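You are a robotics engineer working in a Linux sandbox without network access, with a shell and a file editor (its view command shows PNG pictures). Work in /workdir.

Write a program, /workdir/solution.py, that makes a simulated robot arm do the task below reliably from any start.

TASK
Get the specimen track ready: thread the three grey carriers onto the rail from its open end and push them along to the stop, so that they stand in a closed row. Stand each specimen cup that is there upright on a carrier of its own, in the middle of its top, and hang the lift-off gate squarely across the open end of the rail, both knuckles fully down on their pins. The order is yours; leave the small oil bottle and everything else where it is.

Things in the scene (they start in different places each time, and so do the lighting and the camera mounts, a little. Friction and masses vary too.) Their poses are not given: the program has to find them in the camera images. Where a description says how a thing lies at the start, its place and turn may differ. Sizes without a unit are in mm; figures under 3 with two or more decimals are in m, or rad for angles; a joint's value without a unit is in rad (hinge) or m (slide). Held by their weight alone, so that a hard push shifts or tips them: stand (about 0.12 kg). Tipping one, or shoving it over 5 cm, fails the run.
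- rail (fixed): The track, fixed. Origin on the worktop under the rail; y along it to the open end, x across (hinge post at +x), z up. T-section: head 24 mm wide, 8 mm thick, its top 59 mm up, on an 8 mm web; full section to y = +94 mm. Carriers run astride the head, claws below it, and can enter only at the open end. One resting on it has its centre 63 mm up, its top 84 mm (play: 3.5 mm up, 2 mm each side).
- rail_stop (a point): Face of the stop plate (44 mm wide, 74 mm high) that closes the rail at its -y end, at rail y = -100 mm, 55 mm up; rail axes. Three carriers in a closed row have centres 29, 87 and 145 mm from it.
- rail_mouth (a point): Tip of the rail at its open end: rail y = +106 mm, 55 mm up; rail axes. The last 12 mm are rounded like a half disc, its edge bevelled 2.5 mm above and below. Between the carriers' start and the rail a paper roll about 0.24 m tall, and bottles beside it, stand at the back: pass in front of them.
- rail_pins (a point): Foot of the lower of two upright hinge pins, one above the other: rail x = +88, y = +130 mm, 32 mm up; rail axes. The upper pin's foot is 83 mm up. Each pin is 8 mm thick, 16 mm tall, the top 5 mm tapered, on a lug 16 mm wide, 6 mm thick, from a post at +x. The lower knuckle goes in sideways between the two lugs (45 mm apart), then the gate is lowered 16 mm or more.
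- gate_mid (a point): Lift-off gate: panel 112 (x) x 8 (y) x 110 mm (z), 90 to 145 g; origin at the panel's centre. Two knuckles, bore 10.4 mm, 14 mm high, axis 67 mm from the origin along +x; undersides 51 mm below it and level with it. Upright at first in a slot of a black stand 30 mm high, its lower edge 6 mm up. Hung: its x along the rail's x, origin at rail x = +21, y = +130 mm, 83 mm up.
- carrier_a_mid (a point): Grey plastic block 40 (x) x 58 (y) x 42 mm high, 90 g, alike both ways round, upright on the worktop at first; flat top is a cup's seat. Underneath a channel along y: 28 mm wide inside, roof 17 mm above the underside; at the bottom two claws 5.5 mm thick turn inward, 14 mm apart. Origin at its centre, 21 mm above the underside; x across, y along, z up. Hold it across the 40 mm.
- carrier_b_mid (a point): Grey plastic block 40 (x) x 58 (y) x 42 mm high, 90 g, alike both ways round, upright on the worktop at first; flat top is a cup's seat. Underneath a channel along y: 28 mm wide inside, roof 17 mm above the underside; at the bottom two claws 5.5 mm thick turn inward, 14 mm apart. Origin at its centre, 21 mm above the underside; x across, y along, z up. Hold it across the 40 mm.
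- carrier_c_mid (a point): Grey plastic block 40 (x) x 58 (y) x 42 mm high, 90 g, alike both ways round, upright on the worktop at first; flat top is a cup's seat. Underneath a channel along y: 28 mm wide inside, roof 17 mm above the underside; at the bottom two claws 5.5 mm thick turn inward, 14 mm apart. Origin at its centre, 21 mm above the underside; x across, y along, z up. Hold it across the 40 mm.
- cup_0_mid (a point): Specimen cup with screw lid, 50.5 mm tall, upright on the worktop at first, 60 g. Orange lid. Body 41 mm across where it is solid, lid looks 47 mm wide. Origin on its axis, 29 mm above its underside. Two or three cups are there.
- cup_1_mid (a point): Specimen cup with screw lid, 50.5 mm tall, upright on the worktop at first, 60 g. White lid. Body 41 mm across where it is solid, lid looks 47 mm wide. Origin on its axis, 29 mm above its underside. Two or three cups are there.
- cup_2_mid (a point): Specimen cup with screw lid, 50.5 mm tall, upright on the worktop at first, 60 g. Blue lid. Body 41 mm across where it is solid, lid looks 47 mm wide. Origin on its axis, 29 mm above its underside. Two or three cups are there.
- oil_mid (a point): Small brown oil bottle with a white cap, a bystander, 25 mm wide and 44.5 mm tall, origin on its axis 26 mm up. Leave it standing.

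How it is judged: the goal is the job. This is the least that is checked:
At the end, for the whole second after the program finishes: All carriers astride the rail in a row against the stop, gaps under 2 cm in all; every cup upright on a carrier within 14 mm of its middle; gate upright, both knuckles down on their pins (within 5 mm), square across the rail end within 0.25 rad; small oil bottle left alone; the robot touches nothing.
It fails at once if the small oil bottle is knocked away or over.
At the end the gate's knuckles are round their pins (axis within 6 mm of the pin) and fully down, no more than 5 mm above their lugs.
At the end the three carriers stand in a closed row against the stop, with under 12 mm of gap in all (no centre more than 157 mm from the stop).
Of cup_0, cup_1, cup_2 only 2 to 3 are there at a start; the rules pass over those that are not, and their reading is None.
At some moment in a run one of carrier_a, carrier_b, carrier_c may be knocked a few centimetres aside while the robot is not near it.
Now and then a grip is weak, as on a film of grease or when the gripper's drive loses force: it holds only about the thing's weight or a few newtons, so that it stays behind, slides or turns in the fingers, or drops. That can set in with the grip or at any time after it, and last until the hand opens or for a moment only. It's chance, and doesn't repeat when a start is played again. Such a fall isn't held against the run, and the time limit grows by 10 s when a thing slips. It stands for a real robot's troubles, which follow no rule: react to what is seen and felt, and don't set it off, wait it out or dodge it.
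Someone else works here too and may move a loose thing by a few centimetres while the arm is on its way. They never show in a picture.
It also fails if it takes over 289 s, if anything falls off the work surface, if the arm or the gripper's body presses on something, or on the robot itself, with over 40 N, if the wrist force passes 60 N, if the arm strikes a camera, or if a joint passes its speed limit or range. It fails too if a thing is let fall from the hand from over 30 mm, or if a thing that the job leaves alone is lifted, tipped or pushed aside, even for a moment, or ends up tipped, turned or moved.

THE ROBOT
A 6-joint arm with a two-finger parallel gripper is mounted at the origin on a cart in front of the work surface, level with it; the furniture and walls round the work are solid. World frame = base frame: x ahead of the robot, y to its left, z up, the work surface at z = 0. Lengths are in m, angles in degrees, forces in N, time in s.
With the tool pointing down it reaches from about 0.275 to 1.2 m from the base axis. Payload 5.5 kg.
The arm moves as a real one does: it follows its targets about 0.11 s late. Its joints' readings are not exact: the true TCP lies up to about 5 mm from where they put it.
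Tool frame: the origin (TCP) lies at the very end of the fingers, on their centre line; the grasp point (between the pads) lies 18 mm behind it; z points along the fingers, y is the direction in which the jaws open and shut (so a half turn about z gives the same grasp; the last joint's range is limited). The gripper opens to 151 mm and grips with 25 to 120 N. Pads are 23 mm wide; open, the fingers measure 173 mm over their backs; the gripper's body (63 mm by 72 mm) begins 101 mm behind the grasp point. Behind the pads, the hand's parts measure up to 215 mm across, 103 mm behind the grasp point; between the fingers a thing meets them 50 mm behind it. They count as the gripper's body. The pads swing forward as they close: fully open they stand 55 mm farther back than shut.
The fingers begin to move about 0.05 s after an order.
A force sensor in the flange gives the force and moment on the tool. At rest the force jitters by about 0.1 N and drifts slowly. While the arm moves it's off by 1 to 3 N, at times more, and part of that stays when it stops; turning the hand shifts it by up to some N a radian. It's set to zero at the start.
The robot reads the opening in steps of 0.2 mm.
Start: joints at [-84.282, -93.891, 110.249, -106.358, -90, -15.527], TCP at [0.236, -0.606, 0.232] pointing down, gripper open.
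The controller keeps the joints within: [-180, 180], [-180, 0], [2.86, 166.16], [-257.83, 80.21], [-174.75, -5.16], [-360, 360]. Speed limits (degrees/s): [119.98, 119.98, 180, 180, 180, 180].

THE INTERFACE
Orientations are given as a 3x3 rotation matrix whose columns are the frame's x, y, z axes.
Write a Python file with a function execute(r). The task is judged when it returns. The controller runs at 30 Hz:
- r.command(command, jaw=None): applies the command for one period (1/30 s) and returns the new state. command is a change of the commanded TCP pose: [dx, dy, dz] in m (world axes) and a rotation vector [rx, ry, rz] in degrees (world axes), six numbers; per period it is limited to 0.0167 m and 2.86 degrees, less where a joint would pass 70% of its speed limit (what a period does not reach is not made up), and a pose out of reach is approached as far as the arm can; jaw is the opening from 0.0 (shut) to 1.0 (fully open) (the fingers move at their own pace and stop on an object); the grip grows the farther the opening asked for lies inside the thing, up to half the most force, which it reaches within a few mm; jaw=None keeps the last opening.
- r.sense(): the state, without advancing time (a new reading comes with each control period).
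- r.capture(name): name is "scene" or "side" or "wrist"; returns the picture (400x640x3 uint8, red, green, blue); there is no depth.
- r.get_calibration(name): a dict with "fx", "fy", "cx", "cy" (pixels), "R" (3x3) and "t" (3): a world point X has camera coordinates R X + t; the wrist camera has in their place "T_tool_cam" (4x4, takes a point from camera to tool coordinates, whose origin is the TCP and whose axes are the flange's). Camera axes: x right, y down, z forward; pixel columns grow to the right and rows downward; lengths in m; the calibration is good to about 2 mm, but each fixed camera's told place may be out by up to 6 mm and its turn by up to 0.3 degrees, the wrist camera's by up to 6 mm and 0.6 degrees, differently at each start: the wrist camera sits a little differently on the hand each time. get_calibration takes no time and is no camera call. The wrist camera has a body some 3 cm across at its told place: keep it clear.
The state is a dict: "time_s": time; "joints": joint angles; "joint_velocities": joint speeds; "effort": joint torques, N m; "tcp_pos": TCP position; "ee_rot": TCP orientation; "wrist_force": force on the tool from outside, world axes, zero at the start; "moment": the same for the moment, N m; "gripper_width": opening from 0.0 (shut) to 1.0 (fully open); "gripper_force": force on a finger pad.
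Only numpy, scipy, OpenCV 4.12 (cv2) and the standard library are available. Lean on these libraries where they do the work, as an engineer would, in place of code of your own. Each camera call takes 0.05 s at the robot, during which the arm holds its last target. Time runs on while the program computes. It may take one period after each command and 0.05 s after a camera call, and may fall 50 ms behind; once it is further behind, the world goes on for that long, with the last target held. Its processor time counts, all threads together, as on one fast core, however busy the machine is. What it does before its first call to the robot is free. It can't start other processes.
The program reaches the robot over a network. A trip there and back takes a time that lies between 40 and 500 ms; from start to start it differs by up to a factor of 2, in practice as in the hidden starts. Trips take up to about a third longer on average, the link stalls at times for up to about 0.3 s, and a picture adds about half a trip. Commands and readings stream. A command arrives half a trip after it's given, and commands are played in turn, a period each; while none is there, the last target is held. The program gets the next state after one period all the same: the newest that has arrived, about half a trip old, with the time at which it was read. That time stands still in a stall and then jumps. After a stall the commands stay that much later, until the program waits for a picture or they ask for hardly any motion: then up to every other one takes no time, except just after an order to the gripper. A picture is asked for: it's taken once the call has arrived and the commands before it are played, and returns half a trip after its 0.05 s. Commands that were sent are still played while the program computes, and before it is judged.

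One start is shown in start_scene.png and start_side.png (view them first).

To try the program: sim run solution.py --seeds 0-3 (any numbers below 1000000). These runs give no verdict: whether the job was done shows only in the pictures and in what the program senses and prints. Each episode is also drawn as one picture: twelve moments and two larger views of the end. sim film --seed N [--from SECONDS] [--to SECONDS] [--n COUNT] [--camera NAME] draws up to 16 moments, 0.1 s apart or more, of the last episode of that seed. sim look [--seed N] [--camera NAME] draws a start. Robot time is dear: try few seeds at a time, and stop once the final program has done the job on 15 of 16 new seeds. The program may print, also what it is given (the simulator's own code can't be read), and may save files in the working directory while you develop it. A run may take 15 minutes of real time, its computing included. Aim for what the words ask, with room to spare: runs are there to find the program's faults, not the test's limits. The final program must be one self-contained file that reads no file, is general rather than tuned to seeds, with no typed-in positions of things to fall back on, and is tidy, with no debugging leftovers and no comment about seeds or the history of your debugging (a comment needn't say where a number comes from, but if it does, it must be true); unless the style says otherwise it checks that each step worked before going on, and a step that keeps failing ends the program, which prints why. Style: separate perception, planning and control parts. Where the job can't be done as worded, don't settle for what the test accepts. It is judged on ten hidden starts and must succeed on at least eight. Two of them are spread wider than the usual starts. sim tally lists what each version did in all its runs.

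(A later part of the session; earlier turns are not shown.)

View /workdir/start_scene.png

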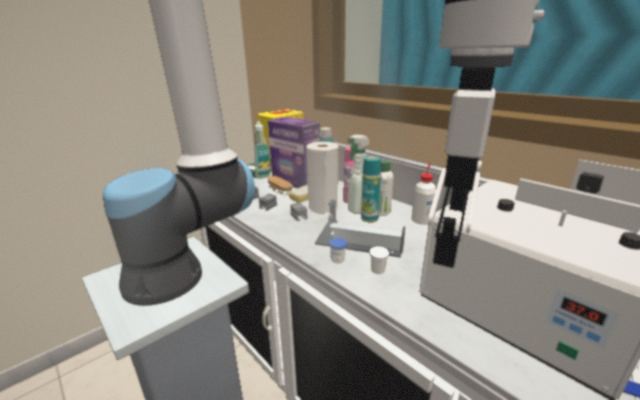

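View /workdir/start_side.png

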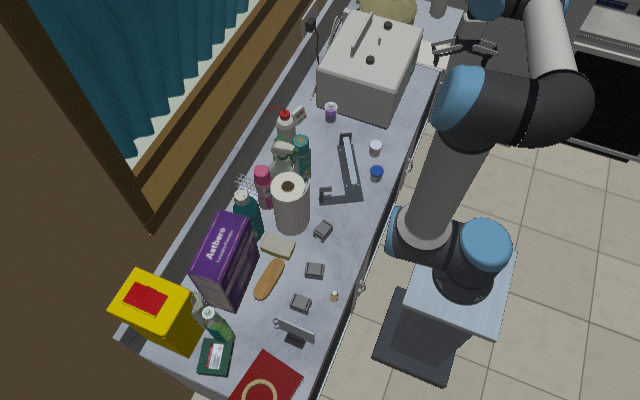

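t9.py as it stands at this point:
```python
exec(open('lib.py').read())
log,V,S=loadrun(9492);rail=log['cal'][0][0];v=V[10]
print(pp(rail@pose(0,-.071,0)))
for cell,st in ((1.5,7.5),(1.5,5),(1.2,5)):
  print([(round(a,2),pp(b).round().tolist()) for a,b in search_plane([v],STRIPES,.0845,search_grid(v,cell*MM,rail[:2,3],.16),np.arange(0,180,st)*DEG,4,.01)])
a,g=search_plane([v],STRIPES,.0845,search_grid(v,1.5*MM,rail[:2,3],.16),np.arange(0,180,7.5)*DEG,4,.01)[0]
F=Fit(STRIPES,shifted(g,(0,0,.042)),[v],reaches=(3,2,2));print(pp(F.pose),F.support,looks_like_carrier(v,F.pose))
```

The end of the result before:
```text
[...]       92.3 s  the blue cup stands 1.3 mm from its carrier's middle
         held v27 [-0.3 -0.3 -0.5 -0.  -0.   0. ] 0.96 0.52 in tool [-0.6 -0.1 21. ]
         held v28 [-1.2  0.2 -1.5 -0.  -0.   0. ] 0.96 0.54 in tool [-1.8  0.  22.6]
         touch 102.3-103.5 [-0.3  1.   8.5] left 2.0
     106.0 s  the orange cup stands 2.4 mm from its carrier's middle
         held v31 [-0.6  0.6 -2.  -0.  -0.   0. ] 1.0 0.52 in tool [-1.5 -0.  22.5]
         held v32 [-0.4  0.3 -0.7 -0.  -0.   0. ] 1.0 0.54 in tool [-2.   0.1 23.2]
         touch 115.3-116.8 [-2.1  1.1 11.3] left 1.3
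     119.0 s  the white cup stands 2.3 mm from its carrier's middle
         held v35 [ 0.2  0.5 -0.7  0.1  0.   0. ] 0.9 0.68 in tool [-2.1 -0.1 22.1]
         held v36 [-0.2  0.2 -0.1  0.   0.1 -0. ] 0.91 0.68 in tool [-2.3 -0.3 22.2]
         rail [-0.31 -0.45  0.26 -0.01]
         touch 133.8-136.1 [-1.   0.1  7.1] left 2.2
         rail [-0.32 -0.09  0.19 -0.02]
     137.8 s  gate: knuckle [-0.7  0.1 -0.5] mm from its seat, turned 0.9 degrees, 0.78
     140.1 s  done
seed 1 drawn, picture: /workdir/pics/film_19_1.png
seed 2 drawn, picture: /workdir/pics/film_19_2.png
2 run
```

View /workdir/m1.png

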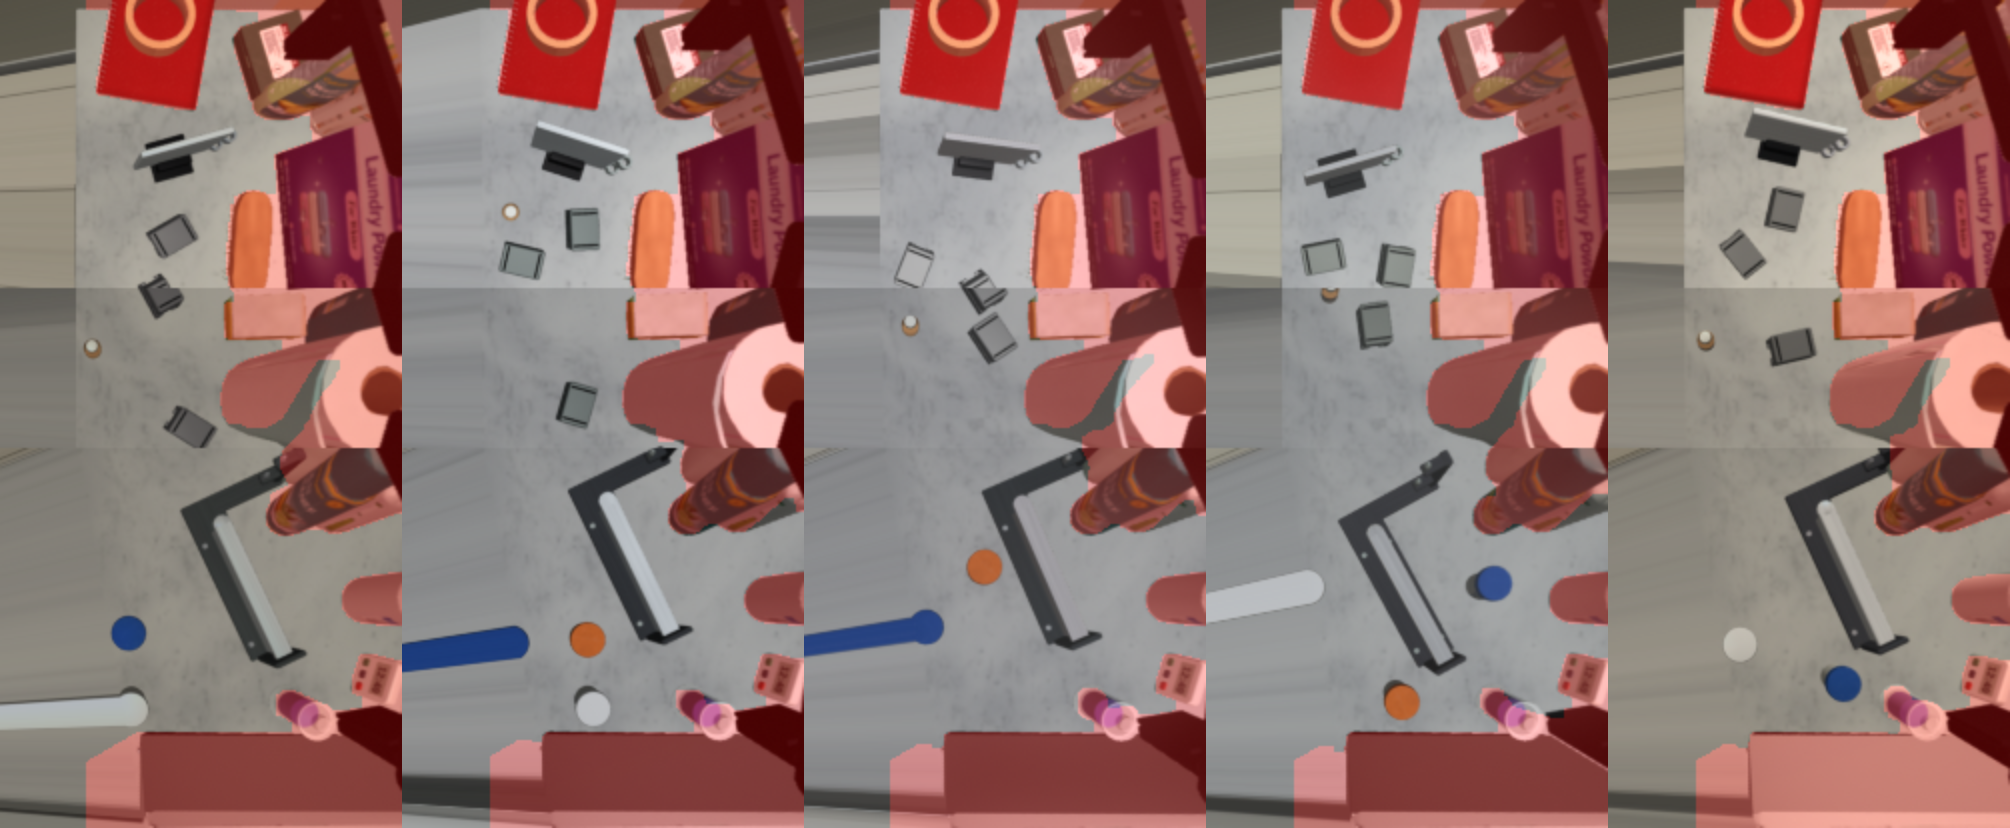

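```bash
cd /workdir; cat > t9.py <<'E'
exec(open('lib.py').read())
import sys;np.set_printoptions(threshold=sys.maxsize)
out=[]
for k,i in ((3200,21),(3200,36),(9492,8),(9492,11)):
    log,V,S=loadrun(k);t=V[i].t
    print(k,i);print(S[(S[:,0]>t-2.1)&(S[:,0]<t+2.5)][::4][:,[0,3,4,5,6,7,8]])
log,V,S=loadrun(3200);E={e[0]:e for e in log['ev']}
out=[draw(V[i],[(sh,V[i].tool@E[i][2])],2)[0:800,330:960] for i,sh in ((21,CARRIER),(36,LIDS['white']),(43,GATE),(44,GATE))]+[draw(V[45],[],2)[:,330:960],draw(V[14],[],2)[:,330:960]]
cv2.imwrite('m1.png',np.vstack([np.hstack(out[:3]),np.hstack(out[3:])]))
E
python3 t9.py
```

View /workdir/m1.png

View /workdir/pics/film_19_1.png

```text
3200 21
[[ 72.5   35.32  -8.68   1.15   0.63  48.02   0.  ]
 [ 72.62  32.22  -8.06   0.92   1.05  48.02   0.  ]
 [ 72.76  24.94  -7.75   1.88   0.8   48.02   0.  ]
 [ 72.9   17.6   -8.03   0.65  -0.27  48.02   0.  ]
 [ 73.01  16.21  -8.05   0.91   0.7   48.02   0.  ]
 [ 73.17  16.17  -8.08   0.93   0.64  48.02   0.  ]
 [ 73.28  16.66  -8.1    1.26   6.75  37.84  62.09]
 [ 73.42  16.63  -8.92   0.83   7.34  37.84  62.02]
 [ 73.56  16.3   -7.84   1.06   0.98  39.39  20.33]
 [ 73.69  16.33  -8.     0.91  -0.69  39.39  18.76]
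 [ 73.82  17.81  -8.13   1.02  -1.36  39.39  18.46]
 [ 73.95  21.19  -8.45   0.91  -1.81  39.39  17.89]
 [ 74.1   28.49  -8.32   0.78  -1.31  37.62  66.29]
 [ 74.23  34.3   -7.93   1.05   0.13  37.62  66.3 ]
 [ 74.74  36.11  -8.08   1.18  -0.96  37.62  66.3 ]
 [ 74.86  36.11  -8.05   1.12  -1.01  37.62  66.3 ]
 [ 74.99  36.31  -8.06   1.45  -1.09  37.62  66.3 ]
 [ 75.14  38.72  -6.99   2.97  -1.03  37.62  66.34]
 [ 75.27  42.35  -6.97   1.92   0.55  37.62  66.44]
 [ 75.41  43.53 -10.15  -0.11  -1.58  37.62  66.46]
 [ 75.54  43.65  -8.99   0.24  -1.31  37.62  66.46]
 [ 75.65  43.76  -8.14   1.06  -1.2   37.62  66.46]
 [ 75.8   43.77  -8.33   1.14  -1.23  37.62  66.46]
 [ 75.94  43.76  -8.16   1.1   -1.07  37.62  66.46]
 [ 76.08  42.88  -8.69   0.88  -1.41  37.62  66.45]
 [ 76.21  40.37  -8.85   1.07  -1.72  37.62  66.46]
 [ 76.34  37.69  -8.49   0.87  -1.08  37.62  66.46]
 [ 76.47  35.19  -8.81   0.62  -1.3   37.62  66.46]
 [ 76.61  32.36  -8.34   0.76  -1.23  37.62  66.45]
 [ 76.74  29.74  -8.52   0.72  -1.44  37.62  66.46]
 [ 76.87  28.73  -8.47   0.68  -0.9   37.62  66.46]
 [ 77.    27.26  -8.4    0.97  -1.41  37.62  66.46]]
3200 36
[[128.15  38.4    2.53   5.15   1.04  61.96   0.  ]
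 [128.22  35.01   2.84   5.42   0.18  61.96   0.  ]
 [128.41  23.88   2.81   5.21  -0.74  61.96   0.  ]
 [128.55  20.54   2.34   5.11   0.4   61.96   0.  ]
 [128.68  20.23   2.36   4.96   0.4   61.96   0.  ]
 [128.8   20.23   2.35   4.85   0.09  55.54   0.  ]
 [128.94  20.75   1.26   6.32   6.91  38.51  60.75]
 [129.07  20.72   1.55   6.     9.04  38.51  60.73]
 [129.2   20.38   2.13   5.1   -0.43  40.5    8.59]
 [129.34  20.41   2.54   4.77  -0.42  40.72   4.21]
 [129.47  22.56   1.87   5.28  -1.15  40.72   3.96]
 [129.6   28.14   2.3    5.26  -0.82  40.72   3.37]
 [129.74  36.03   2.6    5.29   0.18  40.72   3.82]
 [129.88  39.64   2.57   4.98  -0.11  40.5    4.18]
 [130.36  40.23   2.65   5.1   -0.51  40.5    4.19]
 [130.5   40.23   2.61   5.16  -0.51  40.5    4.19]
 [130.62  40.37   2.67   5.29  -0.76  40.5    4.15]
 [130.74  43.63   2.98   4.94  -1.72  40.5    4.17]
 [130.89  57.7    3.72   6.24   0.19  32.97   0.  ]
 [131.03  70.26   1.87   5.53   2.    32.97   0.  ]
 [131.17  73.3    1.33   5.37   0.57  32.97   0.  ]
 [131.3   73.43   2.07   5.32   0.81  32.97   0.  ]
 [131.43  73.46   2.31   5.18   0.78  32.97   0.  ]
 [131.55  73.45   2.29   5.08   0.57  32.97   0.  ]
 [131.7   73.32   2.25   5.3    1.11  32.97   0.  ]
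 [131.84  71.19   1.56   4.97   0.49  32.97   0.  ]
 [131.97  68.71   2.     5.14   0.95  32.97   0.  ]
 [132.09  66.21   1.84   5.05   0.89  32.97   0.  ]
 [132.24  63.2    1.86   5.43   1.2   32.97   0.  ]
 [132.36  60.88   2.32   4.9    0.99  32.97   0.  ]
 [132.5   58.71   2.14   5.23   0.23  32.97   0.  ]
 [132.62  58.23   2.02   5.1    1.24  32.97   0.  ]]
9492 8
[[ 19.95  34.48  -3.72   1.02   0.04  55.99   0.  ]
 [ 20.07  30.95  -4.2    0.55   0.9   55.99   0.  ]
 [ 20.21  23.46  -3.86   1.46  -0.03  55.99   0.  ]
 [ 20.35  17.28  -4.     0.51  -0.51  55.99   0.  ]
 [ 20.48  16.5   -3.9    0.92   0.09  55.99   0.  ]
 [ 20.62  16.5   -3.99   0.77   0.04  55.99   0.  ]
 [ 20.75  16.6  -17.3    4.16  33.09  38.51  46.83]
 [ 20.88  16.96  -3.99   1.29   6.78  37.84  61.88]
 [ 21.02  16.86  -3.75   1.28  -0.53  39.17  25.75]
 [ 21.15  16.61  -3.93   1.02  -0.56  39.83   3.79]
 [ 21.28  18.19  -4.07   1.51  -0.96  39.83   3.58]
 [ 21.39  22.54  -3.96   0.91  -1.14  39.83   3.17]
 [ 21.53  30.68  -4.06   0.8   -0.19  39.83   2.53]
 [ 21.68  35.68  -4.47   0.76   0.33  39.83   3.7 ]
 [ 21.81  36.49  -3.98   0.91  -0.56  39.83   3.71]
 [ 22.27  36.51  -3.91   0.56  -0.22  39.83   3.72]
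 [ 22.41  36.77  -3.84   0.3   -0.88  39.83   3.65]
 [ 22.55  43.24  -3.63   0.77  -1.6   32.75   0.  ]
 [ 22.68  56.06  -3.86   1.18   1.11  32.09   0.  ]
 [ 22.82  61.43  -3.93   1.05   0.12  32.09   0.  ]
 [ 22.96  61.72  -4.3    1.03  -0.37  32.09   0.  ]
 [ 23.07  61.7   -3.96   0.98  -0.14  32.09   0.  ]
 [ 23.23  61.58  -3.86   0.92   0.33  32.09   0.  ]
 [ 23.35  60.05  -3.95   1.05   0.31  32.09   0.  ]
 [ 23.48  57.45  -4.04   0.74   0.3   32.09   0.  ]
 [ 23.62  54.62  -3.87   1.08   0.12  32.09   0.  ]
 [ 23.76  51.96  -4.19   1.08   0.4   32.09   0.  ]
 [ 23.89  49.29  -3.97   0.91   0.63  32.09   0.  ]
 [ 24.02  47.04  -4.37   1.01  -0.17  32.09   0.  ]
 [ 24.15  46.38  -3.84   1.02   0.63  32.09   0.  ]
 [ 24.24  45.11  -3.94   1.     0.27  32.09   0.  ]
 [ 24.42  43.72  -4.22   0.52   0.45  32.09   0.  ]]
9492 11
[[30.52 22.82 -4.45  0.97 -0.2  55.99  0.  ]
 [30.63 17.77 -4.72  0.65 -0.56 55.99  0.  ]
 [30.63 17.77 -4.72  0.65 -0.56 55.99  0.  ]
 [30.93 16.51 -4.09  0.8   0.08 55.99  0.  ]
 [31.06 16.51 -3.95  0.77  0.1  55.99  0.  ]
 [31.19 16.52 -4.18  0.84  0.16 52.23  0.  ]
 [31.31 17.   -3.29  1.07  5.65 37.84 61.89]
 [31.46 16.96 -4.22  1.11  6.77 37.84 61.88]
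 [31.57 16.96 -4.13  0.94  6.72 37.84 61.88]
 [31.72 16.97 -3.25  0.8   4.74 37.84 61.79]
 [31.86 17.65 -4.01  1.21 -1.51 37.84 61.07]
 [31.98 22.05 -4.02  1.12 -2.1  37.84 61.07]
 [32.12 29.75 -4.6   0.51 -1.38 37.84 61.07]
 [32.24 34.83 -4.3   0.81 -0.57 37.84 61.08]
 [32.64 36.44 -4.31  0.86 -1.23 37.84 61.08]
 [32.75 36.44 -4.22  0.66 -1.16 37.84 61.08]
 [32.91 37.16 -4.53  0.72 -1.51 37.84 61.08]
 [33.04 42.43 -3.77  1.13 -1.48 37.84 61.08]
 [33.17 53.14 -2.7   1.   -0.52 37.84 61.08]
 [33.31 59.53 -3.41  1.13 -1.98 37.84 61.08]
 [33.43 60.54 -3.24  0.48 -0.26 37.84 61.08]
 [33.58 60.5  -4.6   0.23 -1.09 37.84 61.08]
 [33.7  60.48 -5.86 -0.11 -1.19 37.84 61.08]
 [33.84 60.44 -4.96 -0.26 -1.14 37.84 61.08]
 [33.96 60.46 -3.35 -1.51 -1.38 37.84 61.08]
 [34.1  60.4  -2.44  0.36 -0.12 37.84 61.08]
 [34.23 60.43 -1.96 -0.53 -1.11 37.84 61.08]
 [34.38 60.43 -3.01 -0.94 -0.13 37.84 61.08]
 [34.47 60.43 -2.31 -1.   -1.49 37.84 61.09]
 [34.62 60.44 -2.14 -1.82 -1.26 37.84 61.09]
 [34.77 60.41 -1.15 -1.62 -0.46 37.84 61.09]
 [34.91 60.43 -1.88 -0.6  -1.09 37.84 61.09]
 [35.04 60.43 -1.9  -1.03 -1.82 37.84 61.09]]
```

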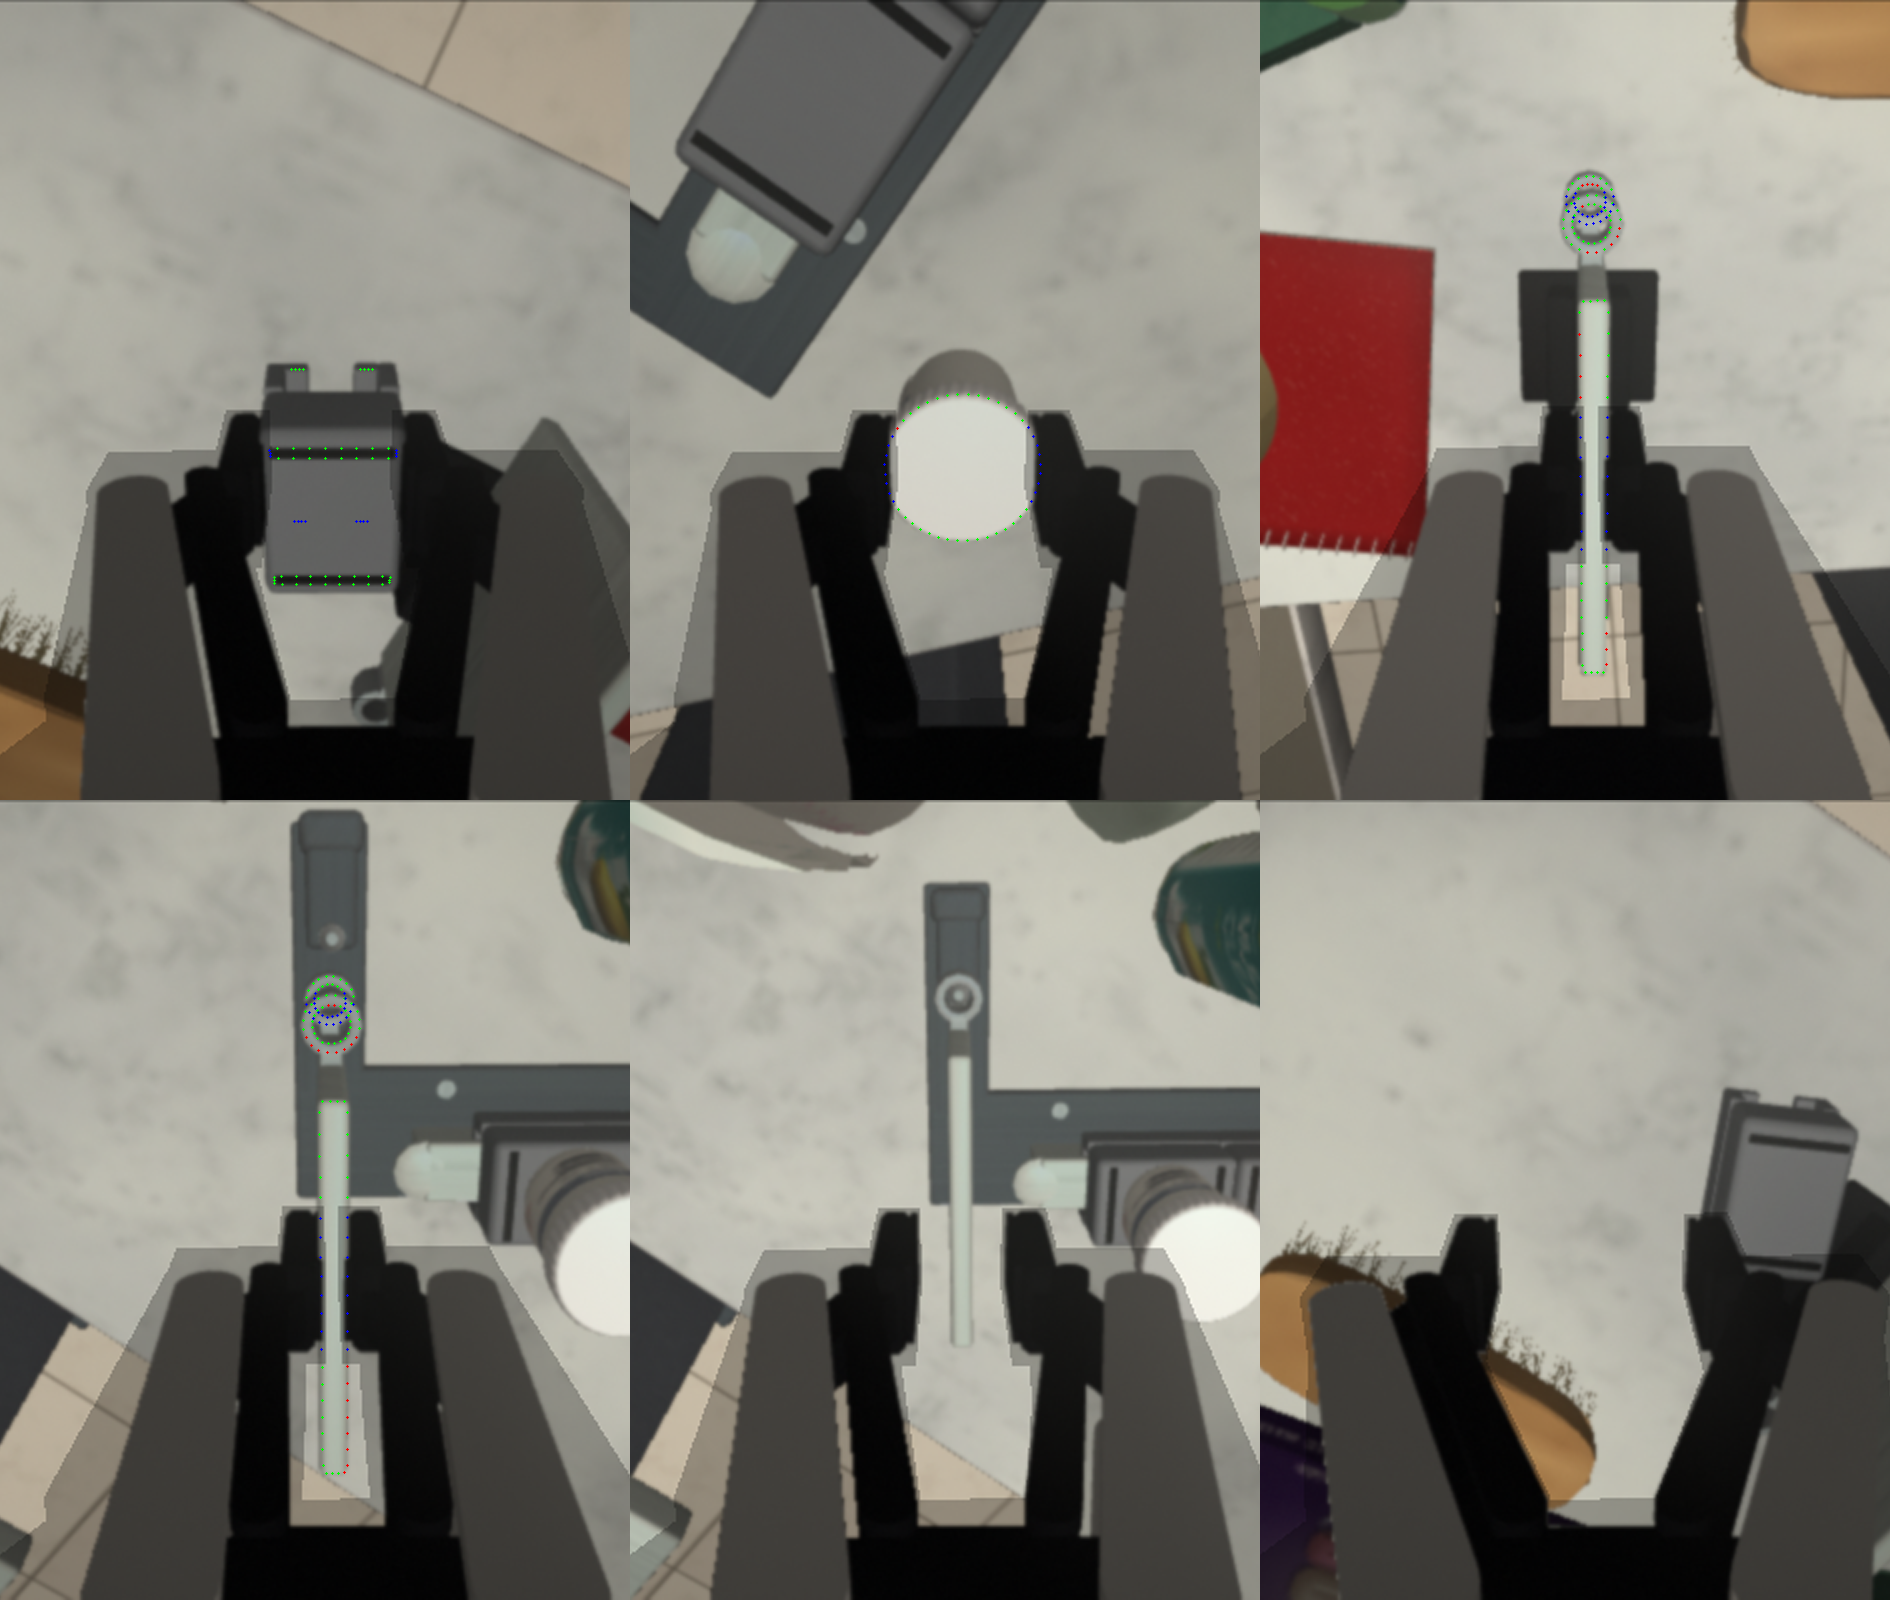

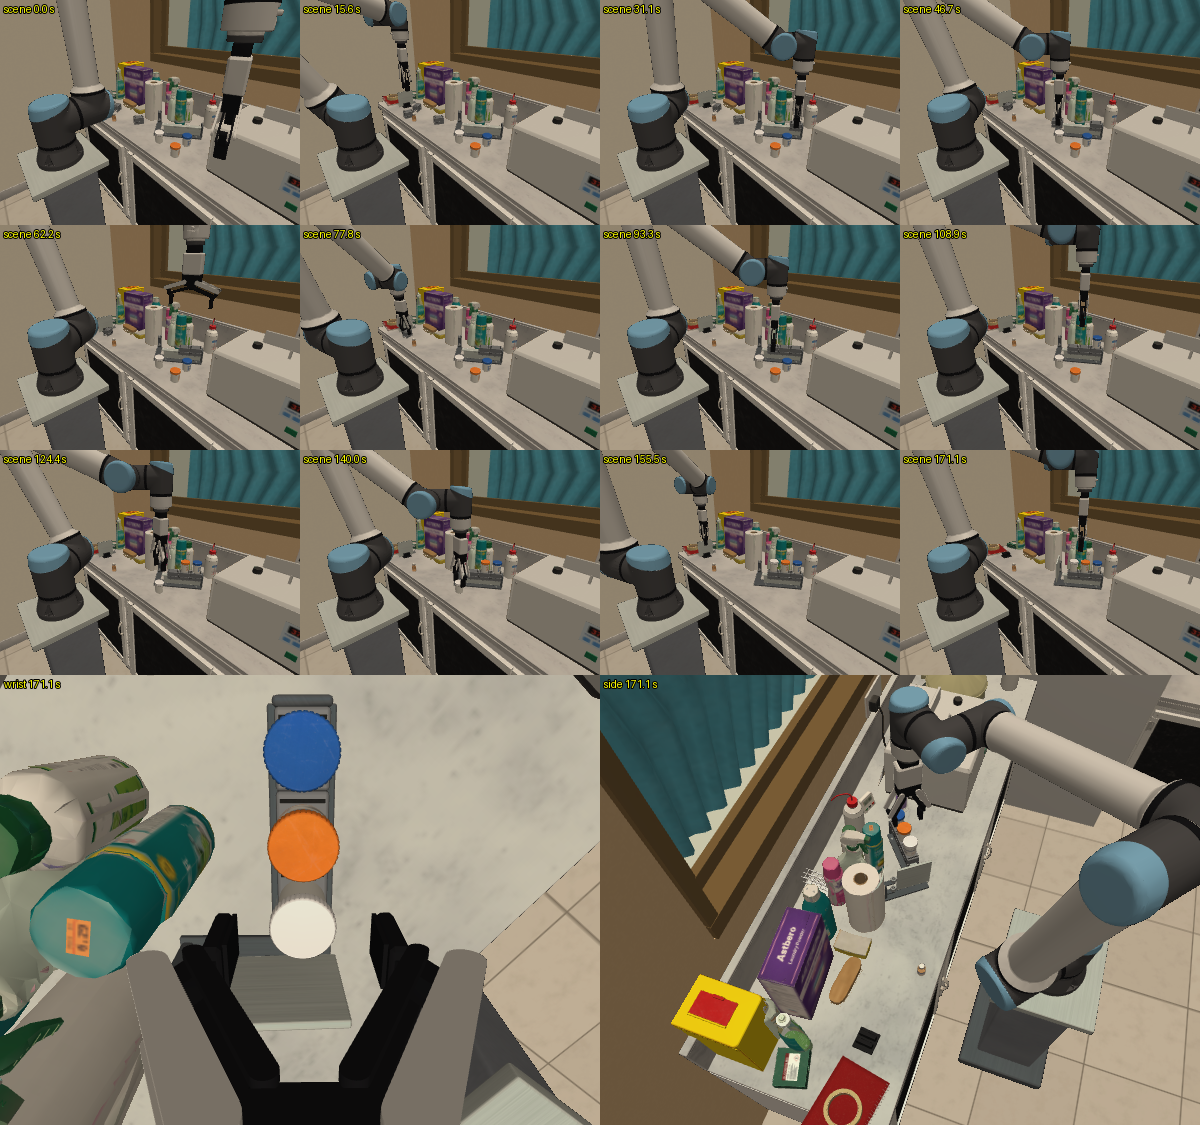

